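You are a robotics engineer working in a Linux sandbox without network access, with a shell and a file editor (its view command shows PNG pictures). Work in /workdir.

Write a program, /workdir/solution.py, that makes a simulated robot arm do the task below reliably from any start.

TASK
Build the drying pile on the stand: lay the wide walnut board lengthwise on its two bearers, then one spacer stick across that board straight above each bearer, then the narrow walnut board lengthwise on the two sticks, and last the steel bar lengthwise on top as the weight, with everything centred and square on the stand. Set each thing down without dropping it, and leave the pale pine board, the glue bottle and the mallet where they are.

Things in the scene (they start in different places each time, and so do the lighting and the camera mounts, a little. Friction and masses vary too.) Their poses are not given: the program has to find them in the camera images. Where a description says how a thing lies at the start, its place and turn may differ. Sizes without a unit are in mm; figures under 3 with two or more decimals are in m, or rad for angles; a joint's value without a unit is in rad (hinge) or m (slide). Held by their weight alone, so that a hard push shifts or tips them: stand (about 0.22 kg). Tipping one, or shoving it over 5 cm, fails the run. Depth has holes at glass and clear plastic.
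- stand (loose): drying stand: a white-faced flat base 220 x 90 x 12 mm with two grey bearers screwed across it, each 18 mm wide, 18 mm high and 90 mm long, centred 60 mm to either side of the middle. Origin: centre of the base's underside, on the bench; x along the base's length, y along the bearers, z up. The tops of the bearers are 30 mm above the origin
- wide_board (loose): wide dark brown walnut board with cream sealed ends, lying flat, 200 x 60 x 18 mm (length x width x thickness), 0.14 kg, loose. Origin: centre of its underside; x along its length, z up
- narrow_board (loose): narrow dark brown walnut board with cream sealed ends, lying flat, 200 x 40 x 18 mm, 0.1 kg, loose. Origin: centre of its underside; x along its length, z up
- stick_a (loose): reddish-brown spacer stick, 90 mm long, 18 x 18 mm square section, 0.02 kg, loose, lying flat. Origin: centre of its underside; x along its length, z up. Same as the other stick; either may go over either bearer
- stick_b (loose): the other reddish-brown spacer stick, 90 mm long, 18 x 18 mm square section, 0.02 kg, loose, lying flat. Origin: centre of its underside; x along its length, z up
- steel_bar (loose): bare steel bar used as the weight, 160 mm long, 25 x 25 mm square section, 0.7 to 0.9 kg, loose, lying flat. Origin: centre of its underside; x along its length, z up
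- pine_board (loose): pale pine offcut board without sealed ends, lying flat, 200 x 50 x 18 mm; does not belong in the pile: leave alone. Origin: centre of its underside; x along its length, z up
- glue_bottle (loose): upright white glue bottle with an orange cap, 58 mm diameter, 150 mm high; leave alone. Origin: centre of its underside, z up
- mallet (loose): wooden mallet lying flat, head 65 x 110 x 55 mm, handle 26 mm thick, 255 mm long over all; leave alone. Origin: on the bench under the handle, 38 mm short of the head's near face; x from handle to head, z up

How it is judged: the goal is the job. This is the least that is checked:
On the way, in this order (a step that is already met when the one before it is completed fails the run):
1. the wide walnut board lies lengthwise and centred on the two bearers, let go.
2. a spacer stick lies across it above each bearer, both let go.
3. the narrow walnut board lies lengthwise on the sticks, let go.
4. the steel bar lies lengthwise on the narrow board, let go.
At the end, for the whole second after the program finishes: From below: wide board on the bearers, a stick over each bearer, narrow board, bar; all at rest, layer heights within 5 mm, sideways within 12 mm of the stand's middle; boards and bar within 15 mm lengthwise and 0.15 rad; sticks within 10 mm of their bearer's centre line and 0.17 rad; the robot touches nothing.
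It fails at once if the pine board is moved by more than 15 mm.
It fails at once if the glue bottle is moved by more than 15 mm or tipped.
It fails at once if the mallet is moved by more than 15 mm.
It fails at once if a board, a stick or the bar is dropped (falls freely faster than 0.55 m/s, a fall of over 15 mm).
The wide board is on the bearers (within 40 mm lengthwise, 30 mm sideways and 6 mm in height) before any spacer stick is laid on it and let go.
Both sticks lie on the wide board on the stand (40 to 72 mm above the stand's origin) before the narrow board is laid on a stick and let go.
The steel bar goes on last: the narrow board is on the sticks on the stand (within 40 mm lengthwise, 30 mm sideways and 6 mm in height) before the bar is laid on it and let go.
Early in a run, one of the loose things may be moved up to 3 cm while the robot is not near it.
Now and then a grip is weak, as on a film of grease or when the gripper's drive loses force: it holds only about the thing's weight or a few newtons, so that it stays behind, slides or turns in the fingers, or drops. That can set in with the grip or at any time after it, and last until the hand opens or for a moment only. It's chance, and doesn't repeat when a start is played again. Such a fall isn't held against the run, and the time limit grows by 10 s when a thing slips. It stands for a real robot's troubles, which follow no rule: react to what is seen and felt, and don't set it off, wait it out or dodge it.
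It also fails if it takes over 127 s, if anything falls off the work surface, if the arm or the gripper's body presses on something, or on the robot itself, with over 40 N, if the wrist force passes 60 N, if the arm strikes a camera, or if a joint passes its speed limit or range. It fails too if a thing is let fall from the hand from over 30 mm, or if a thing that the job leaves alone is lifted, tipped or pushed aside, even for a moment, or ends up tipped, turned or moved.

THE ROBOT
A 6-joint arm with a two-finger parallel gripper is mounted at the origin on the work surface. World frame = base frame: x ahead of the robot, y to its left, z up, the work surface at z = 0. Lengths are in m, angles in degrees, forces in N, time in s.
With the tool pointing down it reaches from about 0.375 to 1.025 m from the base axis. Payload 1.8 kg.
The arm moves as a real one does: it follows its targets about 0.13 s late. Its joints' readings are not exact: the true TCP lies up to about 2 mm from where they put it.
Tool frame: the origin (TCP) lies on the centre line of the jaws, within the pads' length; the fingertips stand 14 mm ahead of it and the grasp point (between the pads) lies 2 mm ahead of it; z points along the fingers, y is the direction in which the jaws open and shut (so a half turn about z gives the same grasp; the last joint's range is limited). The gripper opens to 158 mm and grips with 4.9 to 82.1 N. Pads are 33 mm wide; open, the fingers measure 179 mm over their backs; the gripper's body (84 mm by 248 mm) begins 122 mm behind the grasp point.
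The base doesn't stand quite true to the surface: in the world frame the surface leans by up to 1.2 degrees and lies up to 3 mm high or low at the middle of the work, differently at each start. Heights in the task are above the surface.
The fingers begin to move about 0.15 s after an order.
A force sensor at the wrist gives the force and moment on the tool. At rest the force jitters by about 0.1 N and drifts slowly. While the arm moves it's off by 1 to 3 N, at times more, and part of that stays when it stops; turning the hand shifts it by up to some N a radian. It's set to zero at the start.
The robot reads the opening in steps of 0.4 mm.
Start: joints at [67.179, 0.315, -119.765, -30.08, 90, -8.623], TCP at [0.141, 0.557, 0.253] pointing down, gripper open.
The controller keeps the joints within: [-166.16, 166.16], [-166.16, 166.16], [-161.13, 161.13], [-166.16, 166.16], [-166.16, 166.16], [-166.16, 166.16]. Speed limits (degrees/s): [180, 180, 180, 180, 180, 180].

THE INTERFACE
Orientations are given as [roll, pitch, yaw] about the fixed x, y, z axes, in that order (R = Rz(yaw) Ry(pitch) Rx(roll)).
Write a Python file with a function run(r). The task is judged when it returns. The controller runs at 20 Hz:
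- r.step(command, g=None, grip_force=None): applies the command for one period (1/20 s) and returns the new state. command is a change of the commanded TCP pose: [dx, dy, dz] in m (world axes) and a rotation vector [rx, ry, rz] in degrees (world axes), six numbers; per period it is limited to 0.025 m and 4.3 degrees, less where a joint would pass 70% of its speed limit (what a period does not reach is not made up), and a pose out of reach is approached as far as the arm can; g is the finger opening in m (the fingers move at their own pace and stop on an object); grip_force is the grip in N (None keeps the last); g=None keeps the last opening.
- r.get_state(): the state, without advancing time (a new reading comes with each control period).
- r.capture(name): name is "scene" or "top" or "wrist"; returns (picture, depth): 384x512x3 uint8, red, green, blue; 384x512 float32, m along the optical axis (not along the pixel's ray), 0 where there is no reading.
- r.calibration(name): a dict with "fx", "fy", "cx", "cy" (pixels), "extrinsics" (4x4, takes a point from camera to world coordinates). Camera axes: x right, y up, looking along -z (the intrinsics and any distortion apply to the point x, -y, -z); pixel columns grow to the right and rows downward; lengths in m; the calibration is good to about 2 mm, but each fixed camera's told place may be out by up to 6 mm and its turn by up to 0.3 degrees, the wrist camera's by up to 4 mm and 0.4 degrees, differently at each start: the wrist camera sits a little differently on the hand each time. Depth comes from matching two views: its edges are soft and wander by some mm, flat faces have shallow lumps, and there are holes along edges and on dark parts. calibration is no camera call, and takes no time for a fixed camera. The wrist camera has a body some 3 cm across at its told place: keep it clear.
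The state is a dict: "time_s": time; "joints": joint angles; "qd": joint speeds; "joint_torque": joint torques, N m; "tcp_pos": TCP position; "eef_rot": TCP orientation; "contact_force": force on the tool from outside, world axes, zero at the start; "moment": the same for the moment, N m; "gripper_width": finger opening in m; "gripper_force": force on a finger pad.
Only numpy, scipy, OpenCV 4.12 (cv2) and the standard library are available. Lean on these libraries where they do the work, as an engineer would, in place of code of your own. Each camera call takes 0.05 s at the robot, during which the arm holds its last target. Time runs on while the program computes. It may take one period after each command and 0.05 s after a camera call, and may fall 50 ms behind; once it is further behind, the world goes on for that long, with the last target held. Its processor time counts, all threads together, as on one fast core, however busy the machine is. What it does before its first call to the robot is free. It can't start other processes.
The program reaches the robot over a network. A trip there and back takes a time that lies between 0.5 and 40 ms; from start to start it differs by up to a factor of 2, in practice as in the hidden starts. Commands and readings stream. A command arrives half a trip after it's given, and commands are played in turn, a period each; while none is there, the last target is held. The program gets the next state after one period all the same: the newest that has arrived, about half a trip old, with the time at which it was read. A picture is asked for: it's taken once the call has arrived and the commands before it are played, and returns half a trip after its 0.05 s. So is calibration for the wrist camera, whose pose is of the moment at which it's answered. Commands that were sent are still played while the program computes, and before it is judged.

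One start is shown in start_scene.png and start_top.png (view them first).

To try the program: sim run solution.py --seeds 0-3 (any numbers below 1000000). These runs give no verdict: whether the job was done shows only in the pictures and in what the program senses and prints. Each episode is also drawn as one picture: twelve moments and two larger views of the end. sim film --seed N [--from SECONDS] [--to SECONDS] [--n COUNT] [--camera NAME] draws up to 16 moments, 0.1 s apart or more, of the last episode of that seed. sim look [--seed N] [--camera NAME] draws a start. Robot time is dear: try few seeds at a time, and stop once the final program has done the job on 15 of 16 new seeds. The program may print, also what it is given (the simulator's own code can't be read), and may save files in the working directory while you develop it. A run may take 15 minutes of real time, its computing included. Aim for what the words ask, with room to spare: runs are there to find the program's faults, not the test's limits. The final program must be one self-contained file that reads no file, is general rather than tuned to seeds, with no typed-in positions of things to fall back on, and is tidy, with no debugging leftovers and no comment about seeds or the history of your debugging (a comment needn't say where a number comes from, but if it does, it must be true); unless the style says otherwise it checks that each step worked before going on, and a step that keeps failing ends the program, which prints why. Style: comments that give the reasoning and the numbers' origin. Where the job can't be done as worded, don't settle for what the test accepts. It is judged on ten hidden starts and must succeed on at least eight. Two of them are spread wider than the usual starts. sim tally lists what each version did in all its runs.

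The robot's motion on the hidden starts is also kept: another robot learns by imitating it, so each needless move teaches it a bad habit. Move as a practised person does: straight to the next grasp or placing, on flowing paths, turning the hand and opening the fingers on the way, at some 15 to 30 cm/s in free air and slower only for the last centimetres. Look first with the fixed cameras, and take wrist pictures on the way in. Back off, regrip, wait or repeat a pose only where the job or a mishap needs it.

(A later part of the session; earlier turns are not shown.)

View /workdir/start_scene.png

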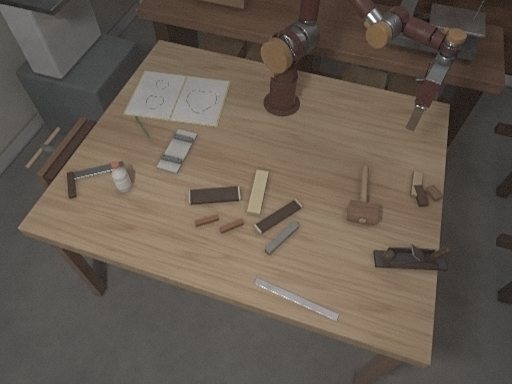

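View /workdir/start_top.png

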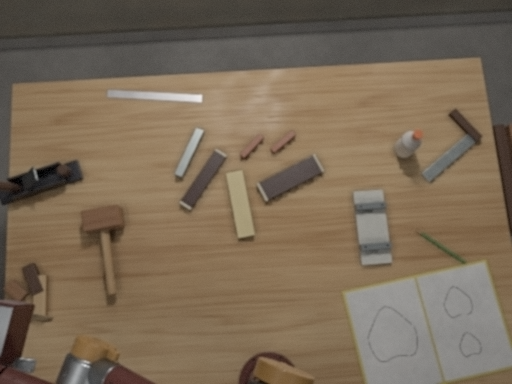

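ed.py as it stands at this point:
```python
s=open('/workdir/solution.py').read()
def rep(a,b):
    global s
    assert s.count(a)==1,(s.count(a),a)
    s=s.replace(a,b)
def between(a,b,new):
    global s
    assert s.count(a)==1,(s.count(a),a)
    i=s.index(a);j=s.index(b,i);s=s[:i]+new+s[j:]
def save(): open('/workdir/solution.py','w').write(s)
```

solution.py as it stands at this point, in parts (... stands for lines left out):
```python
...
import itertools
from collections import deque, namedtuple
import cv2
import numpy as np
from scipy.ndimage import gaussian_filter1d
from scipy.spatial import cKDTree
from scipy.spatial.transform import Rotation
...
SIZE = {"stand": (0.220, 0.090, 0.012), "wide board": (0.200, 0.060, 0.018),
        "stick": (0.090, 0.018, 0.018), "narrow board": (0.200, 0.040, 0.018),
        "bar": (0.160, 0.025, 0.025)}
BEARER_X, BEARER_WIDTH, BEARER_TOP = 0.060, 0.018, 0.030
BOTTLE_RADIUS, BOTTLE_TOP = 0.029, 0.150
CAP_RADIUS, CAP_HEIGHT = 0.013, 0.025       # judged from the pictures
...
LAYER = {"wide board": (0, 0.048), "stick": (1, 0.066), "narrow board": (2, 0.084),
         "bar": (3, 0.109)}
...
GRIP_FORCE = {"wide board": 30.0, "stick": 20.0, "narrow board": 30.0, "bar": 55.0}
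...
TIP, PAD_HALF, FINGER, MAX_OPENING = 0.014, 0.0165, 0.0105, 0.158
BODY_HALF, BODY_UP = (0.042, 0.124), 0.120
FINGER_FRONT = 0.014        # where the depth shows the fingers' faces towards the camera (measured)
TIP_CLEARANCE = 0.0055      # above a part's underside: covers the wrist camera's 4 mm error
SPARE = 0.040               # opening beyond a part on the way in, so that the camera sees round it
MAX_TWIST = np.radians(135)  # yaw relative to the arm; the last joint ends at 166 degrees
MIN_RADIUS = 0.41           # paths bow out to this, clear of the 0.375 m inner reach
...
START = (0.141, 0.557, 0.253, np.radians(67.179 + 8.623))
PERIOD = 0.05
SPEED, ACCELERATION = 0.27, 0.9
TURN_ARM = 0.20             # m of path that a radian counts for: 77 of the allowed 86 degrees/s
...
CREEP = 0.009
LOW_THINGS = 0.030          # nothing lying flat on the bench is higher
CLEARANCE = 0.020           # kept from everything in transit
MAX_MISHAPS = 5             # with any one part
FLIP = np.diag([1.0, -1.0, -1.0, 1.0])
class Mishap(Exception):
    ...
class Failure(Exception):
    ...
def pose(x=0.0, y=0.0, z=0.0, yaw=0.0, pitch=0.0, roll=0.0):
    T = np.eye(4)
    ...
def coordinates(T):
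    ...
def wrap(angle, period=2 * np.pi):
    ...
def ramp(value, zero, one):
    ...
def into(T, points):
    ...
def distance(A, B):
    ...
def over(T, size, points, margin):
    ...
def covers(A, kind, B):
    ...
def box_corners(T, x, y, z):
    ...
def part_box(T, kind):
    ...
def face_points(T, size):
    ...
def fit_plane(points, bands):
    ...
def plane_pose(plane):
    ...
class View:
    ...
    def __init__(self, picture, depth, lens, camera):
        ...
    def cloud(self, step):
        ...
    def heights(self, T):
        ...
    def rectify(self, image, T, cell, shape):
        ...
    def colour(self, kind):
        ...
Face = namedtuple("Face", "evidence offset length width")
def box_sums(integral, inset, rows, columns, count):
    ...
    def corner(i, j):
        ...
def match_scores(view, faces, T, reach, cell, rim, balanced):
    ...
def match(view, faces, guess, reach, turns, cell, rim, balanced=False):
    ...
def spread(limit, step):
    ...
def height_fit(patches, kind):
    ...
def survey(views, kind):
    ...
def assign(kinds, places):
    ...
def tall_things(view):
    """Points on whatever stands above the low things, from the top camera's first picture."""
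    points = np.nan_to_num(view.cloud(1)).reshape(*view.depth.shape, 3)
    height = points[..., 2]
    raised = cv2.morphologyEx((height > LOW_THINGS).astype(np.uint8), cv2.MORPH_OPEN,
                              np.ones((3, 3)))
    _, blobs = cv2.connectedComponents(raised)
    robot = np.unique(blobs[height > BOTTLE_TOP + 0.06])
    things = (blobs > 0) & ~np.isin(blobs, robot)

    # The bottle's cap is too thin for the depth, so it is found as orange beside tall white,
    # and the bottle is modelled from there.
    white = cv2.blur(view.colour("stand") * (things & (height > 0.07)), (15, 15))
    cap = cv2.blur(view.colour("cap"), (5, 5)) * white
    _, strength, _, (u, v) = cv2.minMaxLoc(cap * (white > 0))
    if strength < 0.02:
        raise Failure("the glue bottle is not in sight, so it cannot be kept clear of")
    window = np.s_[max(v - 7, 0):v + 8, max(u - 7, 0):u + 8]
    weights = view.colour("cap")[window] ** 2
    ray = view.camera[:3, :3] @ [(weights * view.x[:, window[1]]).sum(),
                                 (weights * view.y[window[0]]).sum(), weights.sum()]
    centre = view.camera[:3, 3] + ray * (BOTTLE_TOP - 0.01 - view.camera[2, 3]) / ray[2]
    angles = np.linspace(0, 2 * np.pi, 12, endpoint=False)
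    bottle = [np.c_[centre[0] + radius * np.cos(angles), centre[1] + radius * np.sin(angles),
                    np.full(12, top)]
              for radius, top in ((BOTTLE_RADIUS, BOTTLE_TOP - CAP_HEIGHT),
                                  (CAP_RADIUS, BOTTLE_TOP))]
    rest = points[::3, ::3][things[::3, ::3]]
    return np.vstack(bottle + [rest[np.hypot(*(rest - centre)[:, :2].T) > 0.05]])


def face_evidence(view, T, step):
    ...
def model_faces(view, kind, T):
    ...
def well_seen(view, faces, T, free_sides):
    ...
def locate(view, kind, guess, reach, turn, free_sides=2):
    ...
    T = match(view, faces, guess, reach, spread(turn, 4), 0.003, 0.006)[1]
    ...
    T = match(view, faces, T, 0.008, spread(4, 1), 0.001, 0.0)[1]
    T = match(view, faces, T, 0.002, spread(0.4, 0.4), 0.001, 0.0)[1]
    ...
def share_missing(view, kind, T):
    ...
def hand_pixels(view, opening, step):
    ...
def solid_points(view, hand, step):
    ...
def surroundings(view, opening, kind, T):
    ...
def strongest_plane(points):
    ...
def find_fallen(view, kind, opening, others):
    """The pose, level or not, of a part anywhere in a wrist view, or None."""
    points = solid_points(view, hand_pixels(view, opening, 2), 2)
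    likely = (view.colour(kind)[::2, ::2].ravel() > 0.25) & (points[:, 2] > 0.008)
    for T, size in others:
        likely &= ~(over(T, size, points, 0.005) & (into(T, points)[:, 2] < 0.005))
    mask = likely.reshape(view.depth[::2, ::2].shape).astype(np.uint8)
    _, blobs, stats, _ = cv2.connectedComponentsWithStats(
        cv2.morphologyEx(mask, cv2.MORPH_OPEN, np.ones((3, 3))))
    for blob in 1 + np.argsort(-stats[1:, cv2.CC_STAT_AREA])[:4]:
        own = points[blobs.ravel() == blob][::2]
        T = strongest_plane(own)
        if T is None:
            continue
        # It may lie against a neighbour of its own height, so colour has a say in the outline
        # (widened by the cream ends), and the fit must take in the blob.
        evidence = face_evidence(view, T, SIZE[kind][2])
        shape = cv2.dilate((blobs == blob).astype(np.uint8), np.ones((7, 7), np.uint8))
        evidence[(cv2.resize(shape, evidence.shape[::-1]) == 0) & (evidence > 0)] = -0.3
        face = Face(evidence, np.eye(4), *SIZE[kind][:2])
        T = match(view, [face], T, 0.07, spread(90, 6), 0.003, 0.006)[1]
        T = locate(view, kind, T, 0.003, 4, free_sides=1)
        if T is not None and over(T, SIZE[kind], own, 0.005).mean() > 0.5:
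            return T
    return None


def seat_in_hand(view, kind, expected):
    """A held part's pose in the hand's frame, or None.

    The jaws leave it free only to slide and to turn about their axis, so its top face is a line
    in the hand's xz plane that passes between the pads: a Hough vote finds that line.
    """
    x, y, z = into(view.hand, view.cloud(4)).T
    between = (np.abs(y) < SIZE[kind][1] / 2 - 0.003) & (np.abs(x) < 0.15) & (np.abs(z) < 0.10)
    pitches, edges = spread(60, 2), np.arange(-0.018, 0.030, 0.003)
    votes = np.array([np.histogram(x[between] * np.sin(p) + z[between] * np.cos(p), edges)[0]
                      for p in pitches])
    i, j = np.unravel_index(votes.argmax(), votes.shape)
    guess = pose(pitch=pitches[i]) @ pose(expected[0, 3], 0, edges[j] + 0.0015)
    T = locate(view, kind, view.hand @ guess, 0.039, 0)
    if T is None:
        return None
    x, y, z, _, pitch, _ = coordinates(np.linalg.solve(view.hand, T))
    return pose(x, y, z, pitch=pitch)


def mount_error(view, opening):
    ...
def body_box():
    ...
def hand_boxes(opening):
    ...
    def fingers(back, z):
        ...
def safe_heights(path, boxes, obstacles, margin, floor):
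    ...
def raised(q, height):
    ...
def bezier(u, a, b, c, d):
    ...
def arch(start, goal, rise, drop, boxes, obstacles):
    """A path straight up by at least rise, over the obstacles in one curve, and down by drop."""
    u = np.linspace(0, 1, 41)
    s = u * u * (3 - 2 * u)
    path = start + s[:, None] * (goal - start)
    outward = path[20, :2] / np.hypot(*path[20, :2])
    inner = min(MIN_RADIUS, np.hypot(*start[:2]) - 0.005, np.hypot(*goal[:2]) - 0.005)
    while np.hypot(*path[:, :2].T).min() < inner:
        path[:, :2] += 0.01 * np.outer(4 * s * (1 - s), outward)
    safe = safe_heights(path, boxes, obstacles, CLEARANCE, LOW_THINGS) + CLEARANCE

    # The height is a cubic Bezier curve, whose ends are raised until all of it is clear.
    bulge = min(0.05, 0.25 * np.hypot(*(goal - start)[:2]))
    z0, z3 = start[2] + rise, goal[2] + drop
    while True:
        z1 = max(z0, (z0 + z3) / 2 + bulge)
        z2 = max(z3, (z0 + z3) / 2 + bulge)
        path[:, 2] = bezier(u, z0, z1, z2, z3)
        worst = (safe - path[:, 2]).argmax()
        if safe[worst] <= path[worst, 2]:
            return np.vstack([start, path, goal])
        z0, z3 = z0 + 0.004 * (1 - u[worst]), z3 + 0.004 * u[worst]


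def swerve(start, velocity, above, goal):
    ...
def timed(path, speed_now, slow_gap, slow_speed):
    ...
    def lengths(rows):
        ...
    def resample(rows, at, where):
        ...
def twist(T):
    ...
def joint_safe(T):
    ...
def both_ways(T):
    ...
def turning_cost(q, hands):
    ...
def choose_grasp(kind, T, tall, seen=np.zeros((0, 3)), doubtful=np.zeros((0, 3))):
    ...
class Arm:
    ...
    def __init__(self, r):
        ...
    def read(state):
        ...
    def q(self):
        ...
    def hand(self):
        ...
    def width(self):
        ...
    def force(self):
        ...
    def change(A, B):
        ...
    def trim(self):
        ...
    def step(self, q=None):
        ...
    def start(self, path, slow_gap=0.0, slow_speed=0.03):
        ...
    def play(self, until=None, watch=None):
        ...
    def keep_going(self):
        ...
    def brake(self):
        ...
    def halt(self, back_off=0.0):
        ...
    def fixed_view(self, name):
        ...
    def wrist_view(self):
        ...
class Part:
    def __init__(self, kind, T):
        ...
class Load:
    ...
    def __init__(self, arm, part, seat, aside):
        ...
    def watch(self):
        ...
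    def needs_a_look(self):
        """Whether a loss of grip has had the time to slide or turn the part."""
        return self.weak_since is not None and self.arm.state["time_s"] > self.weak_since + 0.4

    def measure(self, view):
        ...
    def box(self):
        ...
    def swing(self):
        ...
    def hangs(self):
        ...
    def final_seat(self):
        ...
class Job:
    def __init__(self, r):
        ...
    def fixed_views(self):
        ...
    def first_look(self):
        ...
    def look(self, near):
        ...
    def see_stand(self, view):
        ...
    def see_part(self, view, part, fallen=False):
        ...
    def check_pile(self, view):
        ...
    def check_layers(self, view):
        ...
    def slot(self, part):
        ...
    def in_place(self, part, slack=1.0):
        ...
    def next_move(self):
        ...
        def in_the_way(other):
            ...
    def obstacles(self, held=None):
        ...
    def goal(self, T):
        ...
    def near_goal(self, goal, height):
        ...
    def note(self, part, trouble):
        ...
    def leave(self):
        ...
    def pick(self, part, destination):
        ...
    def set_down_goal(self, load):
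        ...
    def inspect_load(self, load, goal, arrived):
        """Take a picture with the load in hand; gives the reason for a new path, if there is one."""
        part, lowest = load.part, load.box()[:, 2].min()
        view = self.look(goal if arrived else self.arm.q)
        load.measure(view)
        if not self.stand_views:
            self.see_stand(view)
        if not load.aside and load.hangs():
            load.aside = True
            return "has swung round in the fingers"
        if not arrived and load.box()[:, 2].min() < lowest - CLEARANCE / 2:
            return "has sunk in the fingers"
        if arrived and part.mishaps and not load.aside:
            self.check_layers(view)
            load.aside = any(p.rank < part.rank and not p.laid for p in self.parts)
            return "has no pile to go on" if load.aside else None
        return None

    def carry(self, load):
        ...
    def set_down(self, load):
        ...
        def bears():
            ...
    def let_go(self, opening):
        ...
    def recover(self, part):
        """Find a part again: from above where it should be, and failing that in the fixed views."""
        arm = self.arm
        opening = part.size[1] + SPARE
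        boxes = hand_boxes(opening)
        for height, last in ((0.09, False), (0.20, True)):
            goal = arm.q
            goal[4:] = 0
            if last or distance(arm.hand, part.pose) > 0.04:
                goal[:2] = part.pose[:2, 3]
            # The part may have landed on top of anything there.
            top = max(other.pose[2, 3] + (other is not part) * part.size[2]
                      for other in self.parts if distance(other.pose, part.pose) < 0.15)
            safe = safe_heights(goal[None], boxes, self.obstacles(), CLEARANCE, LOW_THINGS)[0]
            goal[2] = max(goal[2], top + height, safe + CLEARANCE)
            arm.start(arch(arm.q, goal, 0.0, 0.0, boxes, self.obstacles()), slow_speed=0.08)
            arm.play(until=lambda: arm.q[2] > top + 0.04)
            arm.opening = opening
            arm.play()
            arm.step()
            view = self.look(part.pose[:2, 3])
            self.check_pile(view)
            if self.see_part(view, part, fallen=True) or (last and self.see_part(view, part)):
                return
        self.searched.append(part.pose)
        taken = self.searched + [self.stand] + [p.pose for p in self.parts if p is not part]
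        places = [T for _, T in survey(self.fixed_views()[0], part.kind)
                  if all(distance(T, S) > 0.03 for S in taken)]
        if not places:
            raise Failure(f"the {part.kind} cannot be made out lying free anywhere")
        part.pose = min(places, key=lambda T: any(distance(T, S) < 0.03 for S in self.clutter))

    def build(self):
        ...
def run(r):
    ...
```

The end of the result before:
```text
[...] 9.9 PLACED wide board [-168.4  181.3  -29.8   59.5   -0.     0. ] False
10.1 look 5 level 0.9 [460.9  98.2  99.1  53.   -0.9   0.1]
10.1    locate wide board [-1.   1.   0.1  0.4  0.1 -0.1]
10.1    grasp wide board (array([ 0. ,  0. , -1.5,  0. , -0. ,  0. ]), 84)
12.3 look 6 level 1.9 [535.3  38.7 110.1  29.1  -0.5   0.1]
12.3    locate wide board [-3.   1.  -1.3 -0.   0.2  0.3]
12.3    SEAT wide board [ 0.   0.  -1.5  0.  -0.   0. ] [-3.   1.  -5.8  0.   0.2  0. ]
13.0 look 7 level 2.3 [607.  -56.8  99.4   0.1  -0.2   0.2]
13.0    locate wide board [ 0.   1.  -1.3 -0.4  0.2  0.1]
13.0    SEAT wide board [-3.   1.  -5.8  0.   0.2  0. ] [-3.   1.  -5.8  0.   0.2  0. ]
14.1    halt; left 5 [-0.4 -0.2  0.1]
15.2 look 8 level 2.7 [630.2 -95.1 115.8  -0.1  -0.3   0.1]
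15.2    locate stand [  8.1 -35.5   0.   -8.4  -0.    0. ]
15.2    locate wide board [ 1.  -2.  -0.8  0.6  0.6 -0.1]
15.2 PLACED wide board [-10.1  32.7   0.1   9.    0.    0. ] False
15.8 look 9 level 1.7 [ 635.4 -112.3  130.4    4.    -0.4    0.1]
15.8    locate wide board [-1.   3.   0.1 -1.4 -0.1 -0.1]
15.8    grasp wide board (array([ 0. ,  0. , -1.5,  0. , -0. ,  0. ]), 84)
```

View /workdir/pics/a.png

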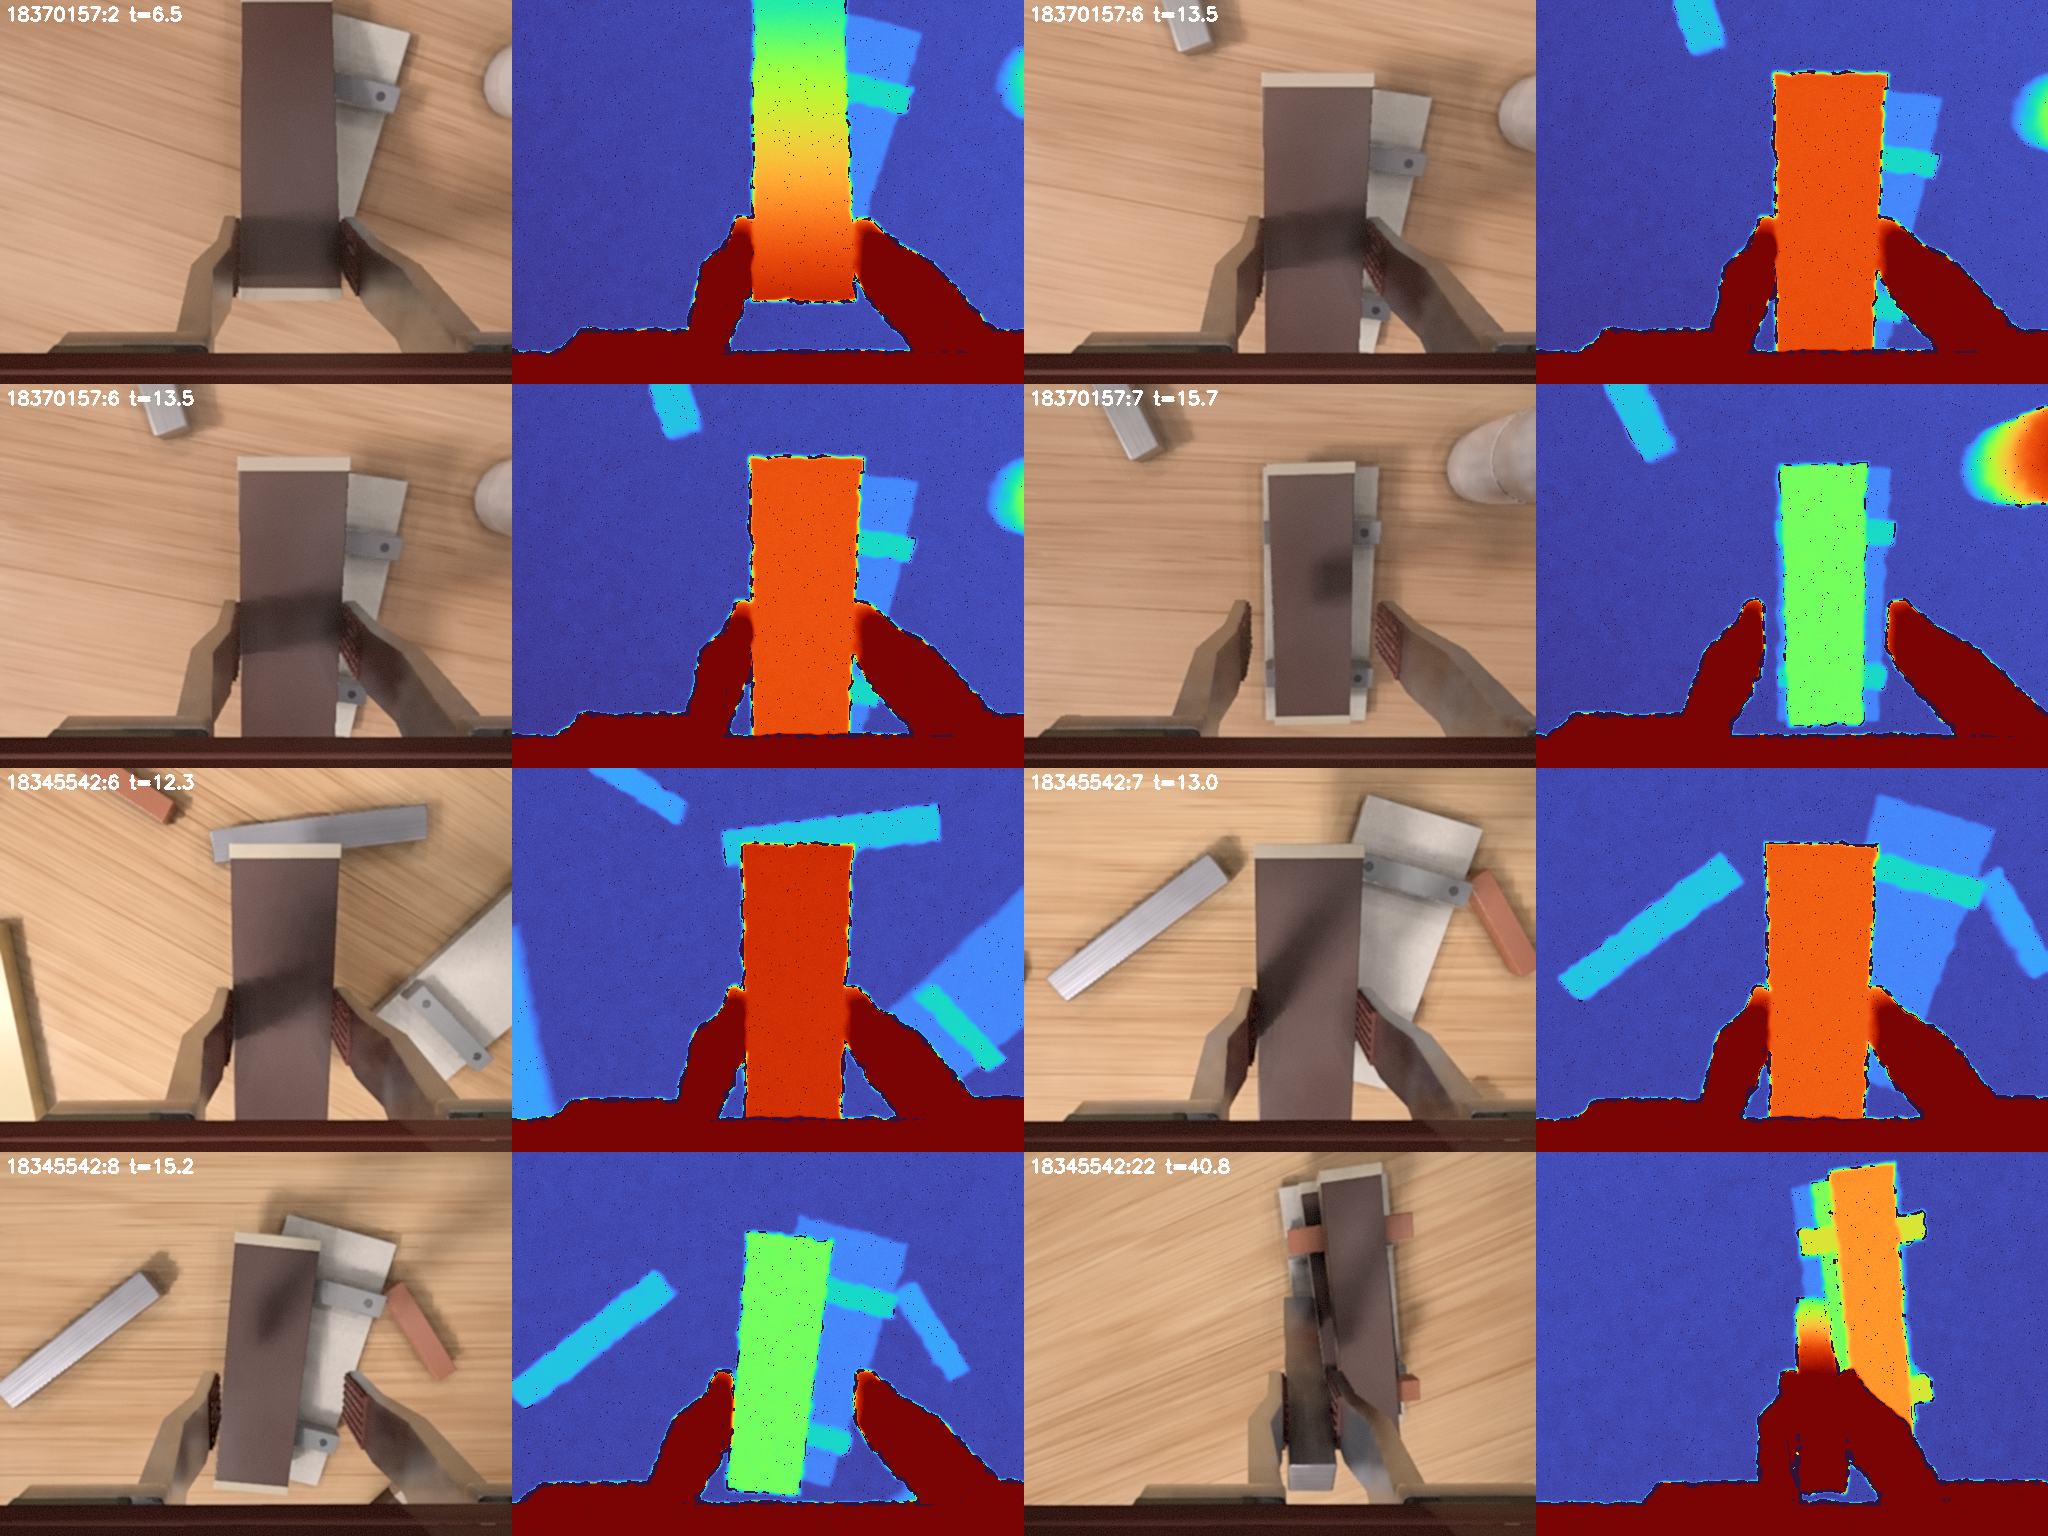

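```bash
cd /workdir; python3 - <<'E'
from ed import *
rep("""        if not self.stand_views:
            self.see_stand(view)
""","""        if not self.stand_views or (arrived and (part.rank == 0 or part.mishaps)):
            self.see_stand(view)
""")
rep("self.weak_since + 0.4","self.weak_since + 0.25")
rep("""    if T is None:
        return None
    x, y, z, _, pitch""","""    if T is None:
        return guess if votes[i, j] > 40 else None
    x, y, z, _, pitch""")
rep("""(last and self.see_part(view, part)):
""","""(last and self.see_part(view, part)):
                part.laid = self.in_place(part)
""")
between("    # The bottle's cap is too thin","    window = np.s_","""    # The depth cuts the top off thin things, so whatever is high counts as high as the bottle.
    rest = points[::3, ::3][things[::3, ::3]]
    rest[rest[:, 2] > 0.075, 2] = BOTTLE_TOP

    # The hand may have to work close to the bottle, so that gets an exact model. Its cap is
    # found as orange beside tall white.
    white = cv2.blur(view.colour("stand") * (things & (height > 0.07)), (15, 15))
    _, strength, _, (u, v) = cv2.minMaxLoc(cv2.blur(view.colour("cap"), (5, 5)) * white)
    if strength < 0.02:
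        return rest
""")
rep("""    rest = points[::3, ::3][things[::3, ::3]]
    return np.vstack""","""    return np.vstack""")
save()
E
: > hook.py; OMP_NUM_THREADS=1 python3 t1.py | grep -e FAIL -e board -e stick -e bar | cut -c1-3,68-; awk 'length>100{print FILENAME": "FNR}' solution.py; sed -n 1,75p solution.py; sed -n '/^# -* moving/,$p' solution.py
```

```text
 1  wide board [ 0.07 -0.  ]
 7  narrow board [ 0.06 -0.  ]
16  wide board [-0.04 -0.  ]
24  narrow board [ 0.07 -0.  ]
25  narrow board [ 0.03 -0.  ]
27  narrow board [ 0.07 -0.  ]
34  stick [-0.01 -0.17]
41  narrow board [ 0.06 -0.  ]
46  narrow board [ 0.01 -0.  ]
47  narrow board [ 0.01 -0.  ]
48  wide board [-0.06 -0.  ]
solution.py: 1127
"""Build the drying pile: wide board, two sticks, narrow board, steel bar.

The fixed cameras say roughly where everything lies. Wrist pictures, taken on the move, then
give each part's pose on the way in, its seat in the fingers before it is set down, and the
state of the pile on the way out. What to do next always follows from where the parts were last
seen, so a slip or a drop is dealt with by the same loop as the ordinary job.

Poses are 4x4 matrices in the bench frame (the base frame, tilted to lie on the surface). A
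part's pose is the centre of its top face, x along its length. The hand's pose is the TCP with
z pointing up the fingers, so that a hand above a part has the part's orientation. Paths are
rows of (x, y, z, yaw, pitch, roll). Units are m, rad, s and N.
"""
import itertools
from collections import deque, namedtuple

import cv2
import numpy as np
from scipy.ndimage import gaussian_filter1d
from scipy.spatial import cKDTree
from scipy.spatial.transform import Rotation

cv2.setNumThreads(1)

# Length, width and height of the things, from the task.
SIZE = {"stand": (0.220, 0.090, 0.012), "wide board": (0.200, 0.060, 0.018),
        "stick": (0.090, 0.018, 0.018), "narrow board": (0.200, 0.040, 0.018),
        "bar": (0.160, 0.025, 0.025)}
BEARER_X, BEARER_WIDTH, BEARER_TOP = 0.060, 0.018, 0.030
BOTTLE_RADIUS, BOTTLE_TOP = 0.029, 0.150
CAP_RADIUS, CAP_HEIGHT = 0.013, 0.025       # judged from the pictures

# Each layer's rank in the pile and the height of its top face above the bench.
LAYER = {"wide board": (0, 0.048), "stick": (1, 0.066), "narrow board": (2, 0.084),
         "bar": (3, 0.109)}

# Several times what the weights need, yet low enough that a part which meets something early
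# slides in the fingers instead of loading the wrist.
GRIP_FORCE = {"wide board": 30.0, "stick": 20.0, "narrow board": 30.0, "bar": 55.0}

# The hand, from the task: fingertips 14 mm below the TCP, pads 33 mm wide, fingers
# (179 - 158) / 2 mm thick, body 84 x 248 mm from 120 mm above the TCP.
TIP, PAD_HALF, FINGER, MAX_OPENING = 0.014, 0.0165, 0.0105, 0.158
BODY_HALF, BODY_UP = (0.042, 0.124), 0.120
FINGER_FRONT = 0.014        # where the depth shows the fingers' faces towards the camera (measured)
TIP_CLEARANCE = 0.0055      # above a part's underside: covers the wrist camera's 4 mm error
SPARE = 0.040               # opening beyond a part on the way in, so that the camera sees round it
MAX_TWIST = np.radians(135)  # yaw relative to the arm; the last joint ends at 166 degrees
MIN_RADIUS = 0.41           # paths bow out to this, clear of the 0.375 m inner reach

# The start, from the task (yaw = first joint - last joint). Commands count from this pose, not
# from the first reading, which sags up to 11 mm below it (measured).
START = (0.141, 0.557, 0.253, np.radians(67.179 + 8.623))
PERIOD = 0.05
SPEED, ACCELERATION = 0.27, 0.9
TURN_ARM = 0.20             # m of path that a radian counts for: 77 of the allowed 86 degrees/s
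# Contact is about 11 N/mm stiff (measured) and the arm runs on for 0.13 s after it is felt,
# so this speed presses with some 15 N at most.
CREEP = 0.009
LOW_THINGS = 0.030          # nothing lying flat on the bench is higher
CLEARANCE = 0.020           # kept from everything in transit
MAX_MISHAPS = 5             # with any one part

FLIP = np.diag([1.0, -1.0, -1.0, 1.0])


class Mishap(Exception):
    """A step went wrong in a way that another try can mend."""


class Failure(Exception):
    """The job cannot go on."""


# ---------------------------------------------------------------------------- geometry

# ---------------------------------------------------------------------------- moving

class Arm:
    """Plays paths, one row a period, and takes wrist pictures between them."""

    def __init__(self, r):
        self.r = r
        self.state = r.get_state()
        self.lens = r.calibration("wrist")
        self.mount = np.linalg.solve(self.read(self.state), self.lens["extrinsics"] @ FLIP)
        self.bench = np.eye(4)
        self.target = pose(*START)
        if np.linalg.norm(self.state["tcp_pos"] - self.target[:3, 3]) > 0.02:
            self.target = self.read(self.state)
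        self.sent = deque([self.target] * 6, maxlen=6)
        self.velocity = np.zeros(6)
        self.plan = deque()
        self.opening, self.grip = self.state["gripper_width"], None

    @staticmethod
    def read(state):
        return pose(*state["tcp_pos"], *np.radians(state["eef_rot"])[::-1]) @ FLIP

    @property
    def q(self):
        """Where the hand is told to be."""
        return joint_safe(np.linalg.solve(self.bench, self.target))

    @property
    def hand(self):
        """Where the hand is."""
        return np.linalg.solve(self.bench, self.read(self.state))

    @property
    def width(self):
        return self.state["gripper_width"]

    @property
    def force(self):
        return np.asarray(self.state["contact_force"])

    @staticmethod
    def change(A, B):
        """Shift and rotation vector, in world axes, from A to B."""
        return np.r_[B[:3, 3] - A[:3, 3],
                     Rotation.from_matrix(B[:3, :3] @ A[:3, :3].T).as_rotvec()]

    def trim(self):
        """Make up for motion that the controller dropped, as at the edge of the arm's reach.

        That shows once the hand goes slowly, as a gap to the target of three periods (the arm's
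        lag) ago which is more than friction in the joints explains.
        """
        pace = np.abs(self.change(self.sent[0], self.sent[-1])) / (5 * PERIOD)
        if pace[:3].max() > 0.08 or pace[3:].max() > 0.15:
            return np.zeros(6)
        gap = self.change(self.read(self.state), self.sent[-4])
        friction = np.repeat([0.0025, 0.01], 3)
        return 0.2 * (gap - np.clip(gap, -friction, friction))

    def step(self, q=None):
        before = self.q
        target = self.target if q is None else self.bench @ pose(*q)
        command = self.change(self.target, target) + self.trim()
        self.state = self.r.step(np.r_[command[:3], np.degrees(command[3:])], self.opening,
                                 self.grip)
        self.target = target
        self.velocity = (self.q - before) / PERIOD
        self.sent.append(target)

    def start(self, path, slow_gap=0.0, slow_speed=0.03):
        self.plan = deque(timed(path, np.linalg.norm(self.velocity[:3]), slow_gap, slow_speed))

    def play(self, until=None, watch=None):
        """Follow the plan to its end, or until a condition holds: then True."""
        while self.plan:
            self.step(self.plan.popleft())
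            if watch:
                watch()
            if until and until():
                return True
        return False

    def keep_going(self):
        """One row of the plan, so that the arm does not stand while a picture is worked on."""
        self.play(until=lambda: True)

    def brake(self):
        self.plan.clear()
        velocity = self.velocity
        count = int(np.linalg.norm(velocity[:3]) / (1.5 * ACCELERATION * PERIOD)) + 1
        for share in np.linspace(1, 0, count + 1)[1:]:
            self.step(self.q + share * velocity * PERIOD)

    def halt(self, back_off=0.0):
        """On contact: take back the part of the motion that the arm has yet to make."""
        self.plan.clear()
        q = self.q
        q[2] = self.hand[2, 3]
        self.step(raised(q, back_off))
        self.velocity = np.zeros(6)

    def fixed_view(self, name):
        lens = self.r.calibration(name)
        return View(*self.r.capture(name), lens, lens["extrinsics"] @ FLIP)

    def wrist_view(self):
        """The picture is of the start of the call's 0.05 s, so the pose is interpolated to that."""
        before = self.r.get_state()
        picture, depth = self.r.capture("wrist")
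        self.state = after = self.r.get_state()
        self.sent.append(self.target)
        share = 1 - PERIOD / max(after["time_s"] - before["time_s"], PERIOD)
        hand = self.read(before)
        moved = share * self.change(hand, self.read(after))
        hand[:3, :3] = Rotation.from_rotvec(moved[3:]).as_matrix() @ hand[:3, :3]
        hand[:3, 3] += moved[:3]
        hand = np.linalg.solve(self.bench, hand)
        view = View(picture, depth, self.lens, hand @ self.mount)
        view.hand = hand
        return view


# ---------------------------------------------------------------------------- the job

class Part:
    def __init__(self, kind, T):
        self.kind, self.size = kind, SIZE[kind]
        self.rank, self.top = LAYER[kind]
        self.pose = self.home = T
        self.bearer = 0         # for a stick: -1 or 1, the end of the stand that it belongs at
        self.laid = False
        self.mishaps = 0


class Load:
    """A part in the fingers, and what is felt of it."""

    def __init__(self, arm, part, seat, aside):
        self.arm, self.part = arm, part
        self.seat = self.first_seat = seat
        self.lifted_from = arm.hand[2, 3]
        self.airborne = False
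        self.aside = aside          # whether it goes back to its first place, to be taken afresh
        self.weak = False
        self.weak_since = None      # when a loss of grip began that has not been looked into

    def watch(self):
        arm, part = self.arm, self.part
        if arm.width < part.size[1] - 0.005:
            raise Mishap("slipped out of the fingers")
        was_weak, self.weak = self.weak, arm.state["gripper_force"] < 0.93 * arm.grip
        if self.weak and not was_weak:
            self.weak_since = arm.state["time_s"]
        self.airborne |= arm.hand[2, 3] > self.lifted_from + 0.025
        if self.airborne:
            x, y, _, yaw, _, _ = coordinates(arm.hand @ self.seat)
            part.pose = pose(x, y, part.size[2], yaw)       # about where it would land

    def needs_a_look(self):
        """Whether a loss of grip has had the time to slide or turn the part."""
        return self.weak_since is not None and self.arm.state["time_s"] > self.weak_since + 0.25

    def measure(self, view):
        self.weak_since = None
        seat = seat_in_hand(view, self.part.kind, self.seat)
        if seat is not None:
            self.seat = seat

    def box(self):
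        return part_box(self.seat, self.part.kind)

    def swing(self):
        """The angle by which the part has turned about the jaws' axis."""
        return coordinates(self.seat)[4] - coordinates(self.first_seat)[4]

    def hangs(self):
        """Whether it has turned too far for a leaning hand: the fingertips would land first."""
        return abs(self.swing()) > np.radians(12)

    def final_seat(self):
        """The seat once the part is down: one that hangs swings back about the pads as it lands."""
        if not self.hangs():
            return self.seat
        return pose(z=-TIP / 2, pitch=-self.swing()) @ pose(z=TIP / 2) @ self.seat


class Job:
    def __init__(self, r):
        self.arm = Arm(r)
        self.level = 0.0        # the bench's height in the last wrist picture
        self.unchecked = None   # the part just let go
        self.searched = []      # places where a lost part turned out not to be
        self.stand_views = 0    # wrist pictures that the stand's pose rests on
        self.first_look()

    # ---- looking

    def fixed_views(self):
        """Both fixed views, each levelled on the bench as it sees it, and those two planes."""
        views = [self.arm.fixed_view(name) for name in ("top", "scene")]
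        planes = [fit_plane(np.nan_to_num(view.cloud(4), nan=1.0), (0.035, 0.012, 0.008, 0.008))
                  for view in views]
        for view, plane in zip(views, planes):
            view.camera = np.linalg.solve(plane_pose(plane), view.camera)
        return views, planes

    def first_look(self):
        arm = self.arm
        views, planes = self.fixed_views()
        wrist = arm.wrist_view()
        arm.mount = pose(*-mount_error(wrist, arm.width)) @ arm.mount

        # The three cameras' errors in tilt are independent, so their mean is taken; the height
        # comes from the wrist camera, which is much the nearest.
        own = fit_plane(np.nan_to_num(wrist.cloud(4), nan=1.0), (0.03, 0.008, 0.004, 0.003))
        slope = np.mean(planes + [own], axis=0)[:2]
        arm.bench = plane_pose([*slope, own[2] + (own[:2] - slope) @ wrist.hand[:2, 3]])

        self.tall = tall_things(views[0])
        places = {kind: survey(views, kind) for kind in SIZE}
        taken = assign(["stand", "wide board", "stick", "stick", "narrow board", "bar"], places)
        # Look-alikes are remembered, so that a search for a lost part tries them last.
        self.clutter = [T for kind in SIZE for _, T in places[kind]
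                        if not any(covers(S, other, T) for other, S in taken)]
        self.stand = taken[0][1]
        self.parts = [Part(kind, T) for kind, T in taken[1:]]
        sticks = sorted((part for part in self.parts if part.kind == "stick"),
                        key=lambda part: into(self.stand, part.pose[:3, 3])[0])
        sticks[0].bearer, sticks[1].bearer = -1, 1

    def look(self, near):
        """A wrist view whose heights count from the bench round the place near (x, y, ...)."""
        view = self.arm.wrist_view()
        points = view.cloud(8)
        heights = points[np.hypot(*(points[:, :2] - near[:2]).T) < 0.15, 2]
        heights = heights[np.abs(heights - self.level) < 0.015]
        if len(heights) > 50:
            # The bench is the lowest of the surfaces; the stand's base may fill more of the view.
            self.level = np.median(heights[heights < np.percentile(heights, 15) + 0.005])
        view.camera, view.hand = (pose(z=-self.level) @ T for T in (view.camera, view.hand))
        return view

    def see_stand(self, view):
        """Average this view's pose of the stand with the earlier ones, unless it has moved."""
        T = locate(view, "stand", self.stand, 0.045, 12)
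        if T is None:
            return
        self.stand_views = self.stand_views + 1 if distance(T, self.stand) < 0.008 else 1
        shift = pose(*coordinates(np.linalg.solve(self.stand, T)) / self.stand_views)
        moved = self.stand @ shift @ np.linalg.inv(self.stand)
        self.stand = moved @ self.stand
        for part in self.parts:
            if part.laid:
                part.pose = moved @ part.pose

    def see_part(self, view, part, fallen=False):
        """Bring a part's pose up to date, if the view shows it.

        Shape alone is enough where the part is expected; after a fall its colour must agree too.
        """
        T = None if fallen else locate(view, part.kind, part.pose, 0.045, 20)
        others = [other for other in self.parts if other is not part]
        if T is None or any(np.linalg.norm((T - o.pose)[:3, 3]) < 0.012 for o in others):
            known = [(self.stand @ face.offset, (face.length, face.width))
                     for face in model_faces(view, "stand", self.stand)]
            known += [(other.pose, other.size) for other in others]
            T = find_fallen(view, part.kind, self.arm.width, known)
        if T is None:
            return False
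        x, y, z, yaw, pitch, _ = coordinates(T)
        level = abs(pitch) < 0.04 and T[2, 2] > np.cos(0.15)    # a narrow face's roll is noisy
        part.pose = pose(x, y, z, yaw) if level else T
        return True

    def check_pile(self, view):
        self.see_stand(view)
        self.arm.keep_going()
        self.check_layers(view)

    def check_layers(self, view):
        """Measure again any laid part that the picture shows is no longer in its place."""
        for part in self.parts:
            missing = share_missing(view, part.kind, part.pose) if part.laid else 0.0
            if missing > 0.2:
                seen = self.see_part(view, part)
                part.laid = self.in_place(part, slack=1.4) if seen else missing < 0.6
                if not part.laid:
                    self.note(part, "has been knocked off its place")

    # ---- deciding

    def slot(self, part):
        return self.stand @ pose(part.bearer * BEARER_X, 0, part.top - SIZE["stand"][2],
                                 np.pi / 2 * abs(part.bearer))

    def in_place(self, part, slack=1.0):
        """Within about half of what the task allows; slack keeps noise from undoing a layer."""
        x, y, z, yaw, pitch, _ = coordinates(np.linalg.solve(self.slot(part), part.pose))
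        errors = np.abs([x, y, z, wrap(yaw, np.pi), pitch])
        return bool((errors < slack * np.array([0.007, 0.006, 0.003, 0.07, 0.04])).all())

    def next_move(self):
        """(part, whether it goes on the pile), or None when the pile stands."""
        waiting = [part for part in self.parts if not part.laid]
        if not waiting:
            return None
        part = min(waiting, key=lambda p: (p.rank, -p.mishaps, distance(p.pose, self.stand)))
        # Whatever lies on that part, or on the pile above its layer, has to come off first.
        def in_the_way(other):
            on_part = over(part.pose, part.size, face_points(other.pose, other.size), 0.0).any()
            on_pile = covers(self.stand, "stand", other.pose) and other.pose[2, 3] > BEARER_TOP
            return (on_part and other.pose[2, 3] > part.pose[2, 3] + 0.010 and not other.laid
                    or on_pile and other.rank > part.rank)

        above = [other for other in self.parts if in_the_way(other)]
        return (max(above, key=lambda p: p.pose[2, 3]), False) if above else (part, True)

    def obstacles(self, held=None):
        return np.vstack([self.tall] + [face_points(part.pose, part.size) for part in self.parts
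                                        if part is not held and part.pose[2, 3] > LOW_THINGS])

    def goal(self, T):
        """The path coordinates of a hand pose whose height counts from the bench."""
        return raised(joint_safe(T), self.level)

    def near_goal(self, goal, height):
        """Whether the hand has come in over the goal, down to this height above it."""
        q = self.arm.q
        return q[2] < goal[2] + height and np.hypot(*(q - goal)[:2]) < 0.012

    def note(self, part, trouble):
        print(f"{self.arm.state['time_s']:.1f} s, {part.kind}: {trouble}")
        part.mishaps += 1
        if part.mishaps > MAX_MISHAPS:
            raise Failure(f"the {part.kind} keeps going wrong; last: {trouble}")

    # ---- acting

    def leave(self):
        """Follow the plan up and away from the part just let go, and check it from there."""
        arm, part = self.arm, self.unchecked
        self.unchecked = None
        start = arm.q
        arm.play(until=lambda: arm.q[2] > start[2] + 0.085
                 or np.hypot(*(arm.q - start)[:2]) > 0.025)
        view = self.look(part.pose[:2, 3])
        meant, part.laid = part.laid, False
        self.check_pile(view)
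        if not self.see_part(view, part):
            self.note(part, "not where it was let go")
            arm.brake()
            self.recover(part)
        elif meant:
            part.laid = self.in_place(part)
            if not part.laid:
                self.note(part, "lies off its place")

    def pick(self, part, destination):
        """Take the part; gives its seat in the hand, or None if the pile needs work first."""
        arm, width = self.arm, part.size[1]

        T = min(((A, B) for A in both_ways(part.pose) for B in both_ways(destination)),
                key=lambda pair: turning_cost(arm.q, pair))[0]
        seat, _ = choose_grasp(part.kind, T, self.tall)
        goal = self.goal(T @ np.linalg.inv(seat))
        opening = width + SPARE
        arm.start(arch(arm.q, goal, 0.055 if self.unchecked else 0.0, 0.072,
                       hand_boxes(max(opening, arm.opening)), self.obstacles()))
        if self.unchecked:
            intended = self.next_move()
            self.leave()
            if self.next_move() != intended or not arm.plan:
                arm.brake()
                return None
        arm.opening = opening
        # If a finger hides the part in the first picture, there is height left for a second.
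        for height in (0.080, 0.055):
            arm.play(until=lambda: self.near_goal(goal, height))
            view = self.look(goal)
            if self.see_part(view, part):
                break
        else:
            raise Mishap("not where it was expected")
        if part.pose[2, 3] < LOW_THINGS and not part.mishaps:
            part.home = part.pose
        T = max(both_ways(part.pose), key=lambda S: S[:3, 0] @ T[:3, 0])
        seat, arm.opening = choose_grasp(part.kind, T, self.tall,
                                         *surroundings(view, arm.width, part.kind, T))
        goal = self.goal(T @ np.linalg.inv(seat))
        above = self.goal(T @ np.linalg.inv(seat) @ pose(z=part.size[2] + 0.015))
        arm.start(swerve(arm.q, arm.velocity, above, goal))

        # Starting and stopping alone show as up to 5 N (measured), hence the threshold.
        rest = arm.force[2]
        if arm.play(until=lambda: arm.force[2] - rest > 8):
            arm.halt(back_off=0.002)
            if arm.hand[2, 3] > goal[2] + 0.006:
                raise Mishap("a finger met something on the way down")

        arm.opening, arm.grip = 0.0, GRIP_FORCE[part.kind]
        for _ in range(30):
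            last = arm.width
            arm.step()
            if abs(arm.width - last) < 0.0005 and arm.width < width + 0.004:
                break
        if abs(arm.width - width) > 0.004:
            raise Mishap(f"the fingers closed to {1000 * arm.width:.0f} mm")
        part.laid = False
        return seat

    def set_down_goal(self, load):
        place = load.part.home if load.aside else self.slot(load.part)
        hands = [T @ np.linalg.inv(load.final_seat()) for T in both_ways(place)]
        return self.goal(min(hands, key=lambda T: turning_cost(self.arm.q, [T])))

    def inspect_load(self, load, goal, arrived):
        """Take a picture with the load in hand; gives the reason for a new path, if there is one."""
        part, lowest = load.part, load.box()[:, 2].min()
        view = self.look(goal if arrived else self.arm.q)
        load.measure(view)
        if not self.stand_views or (arrived and (part.rank == 0 or part.mishaps)):
            self.see_stand(view)
        if not load.aside and load.hangs():
            load.aside = True
            return "has swung round in the fingers"
        if not arrived and load.box()[:, 2].min() < lowest - CLEARANCE / 2:
            return "has sunk in the fingers"
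        if arrived and part.mishaps and not load.aside:
            self.check_layers(view)
            load.aside = any(p.rank < part.rank and not p.laid for p in self.parts)
            return "has no pile to go on" if load.aside else None
        return None

    def carry(self, load):
        """Bring the load in over its destination, and measure how it sits in the fingers."""
        arm, part = self.arm, load.part
        # The wide board hides most of the stand from above, so that is first seen from the side.
        stand_gaps = [] if self.stand_views else [0.11, 0.06]
        rise = 0.030
        while True:
            goal = self.set_down_goal(load)
            arm.start(arch(arm.q, goal, rise, 0.035, hand_boxes(part.size[1]) + [load.box()],
                           self.obstacles(part)))
            arrived = trouble = None
            while not (arrived or trouble):
                arm.keep_going()
                load.watch()
                gap = np.hypot(*(arm.q - goal)[:2])
                arrived = not arm.plan or (load.airborne and self.near_goal(goal, 0.048))
                if load.hangs() and gap < 0.02:
                    arm.grip = GRIP_FORCE[part.kind] / 3.5    # holds, but lets it swing level
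                if arrived or load.needs_a_look():
                    trouble = self.inspect_load(load, goal, arrived)
                elif stand_gaps and gap < stand_gaps[0] and load.airborne:
                    self.see_stand(self.look(goal))
                    stand_gaps = [] if self.stand_views else stand_gaps[1:]
            if not trouble:
                return
            self.note(part, trouble)
            arm.brake()
            rise = 0.0

    def set_down(self, load):
        """Lower the load until it bears, and let go."""
        arm = self.arm
        goal = self.set_down_goal(load)
        # The contact comes within about 1 mm of where it is expected (measured), so the creep
        # starts 2 mm above that; it ends 3 mm below, before the fingertips could land.
        path = swerve(arm.q, arm.velocity, raised(goal, 0.015), goal)
        arm.start(np.vstack([path, raised(goal, -0.003)]), 0.005, CREEP)
        forces = deque([arm.force[2]] * 3, maxlen=8)

        def bears():
            # The slower the hand, the quieter the force reading, and the less it takes.
            gap = arm.q[2] - goal[2]
            enough = np.interp(gap, (0.0, 0.004, 0.008), (1.1, 2.5, 8.0))
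            touched = arm.force[2] - np.median(forces) > enough
            forces.append(arm.force[2])
            # In a weak grip the part slides up unfelt, so the expected height has to do.
            return touched or (load.weak and gap < -0.0012)

        arm.play(until=bears, watch=load.watch)
        arm.halt(back_off=0.0005 if load.weak else -0.0003)
        load.part.pose = pose(z=-self.level) @ arm.hand @ load.final_seat()
        self.let_go(load.part.size[1] + 0.016)

    def let_go(self, opening):
        arm = self.arm
        arm.opening = min(opening, MAX_OPENING)
        for _ in range(20):
            arm.step()
            if arm.width > arm.opening - 0.012:
                return
        raise Failure("the fingers do not open")

    def recover(self, part):
        """Find a part again: from above where it should be, and failing that in the fixed views."""
        arm = self.arm
        opening = part.size[1] + SPARE
        boxes = hand_boxes(opening)
        for height, last in ((0.09, False), (0.20, True)):
            goal = arm.q
            goal[4:] = 0
            if last or distance(arm.hand, part.pose) > 0.04:
                goal[:2] = part.pose[:2, 3]
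            # The part may have landed on top of anything there.
            top = max(other.pose[2, 3] + (other is not part) * part.size[2]
                      for other in self.parts if distance(other.pose, part.pose) < 0.15)
            safe = safe_heights(goal[None], boxes, self.obstacles(), CLEARANCE, LOW_THINGS)[0]
            goal[2] = max(goal[2], top + height, safe + CLEARANCE)
            arm.start(arch(arm.q, goal, 0.0, 0.0, boxes, self.obstacles()), slow_speed=0.08)
            arm.play(until=lambda: arm.q[2] > top + 0.04)
            arm.opening = opening
            arm.play()
            arm.step()
            view = self.look(part.pose[:2, 3])
            self.check_pile(view)
            if self.see_part(view, part, fallen=True) or (last and self.see_part(view, part)):
                part.laid = self.in_place(part)
                return
        self.searched.append(part.pose)
        taken = self.searched + [self.stand] + [p.pose for p in self.parts if p is not part]
        places = [T for _, T in survey(self.fixed_views()[0], part.kind)
                  if all(distance(T, S) > 0.03 for S in taken)]
        if not places:
            raise Failure(f"the {part.kind} cannot be made out lying free anywhere")
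        part.pose = min(places, key=lambda T: any(distance(T, S) < 0.03 for S in self.clutter))

    def build(self):
        arm = self.arm
        while True:
            move = self.next_move()
            if move is None:
                if self.unchecked is None:
                    return
                arm.start(np.array([arm.q, raised(arm.q, 0.08)]))
                self.leave()
                continue
            part, onto_pile = move
            try:
                seat = self.pick(part, self.slot(part) if onto_pile else part.home)
                if seat is not None:
                    load = Load(arm, part, seat, aside=not onto_pile)
                    self.carry(load)
                    self.set_down(load)
                    part.laid, self.unchecked = not load.aside, part
            except Mishap as trouble:
                if arm.opening == 0:
                    arm.opening = min(max(arm.width, part.size[1]) + 0.012, MAX_OPENING)
                arm.brake()
                part.laid = False
                self.note(part, trouble)
                self.recover(part)


def run(r):
    try:
        Job(r).build()
        print("The pile is built and checked.")
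    except Failure as reason:
        print(f"Stopped: {reason}.")
```

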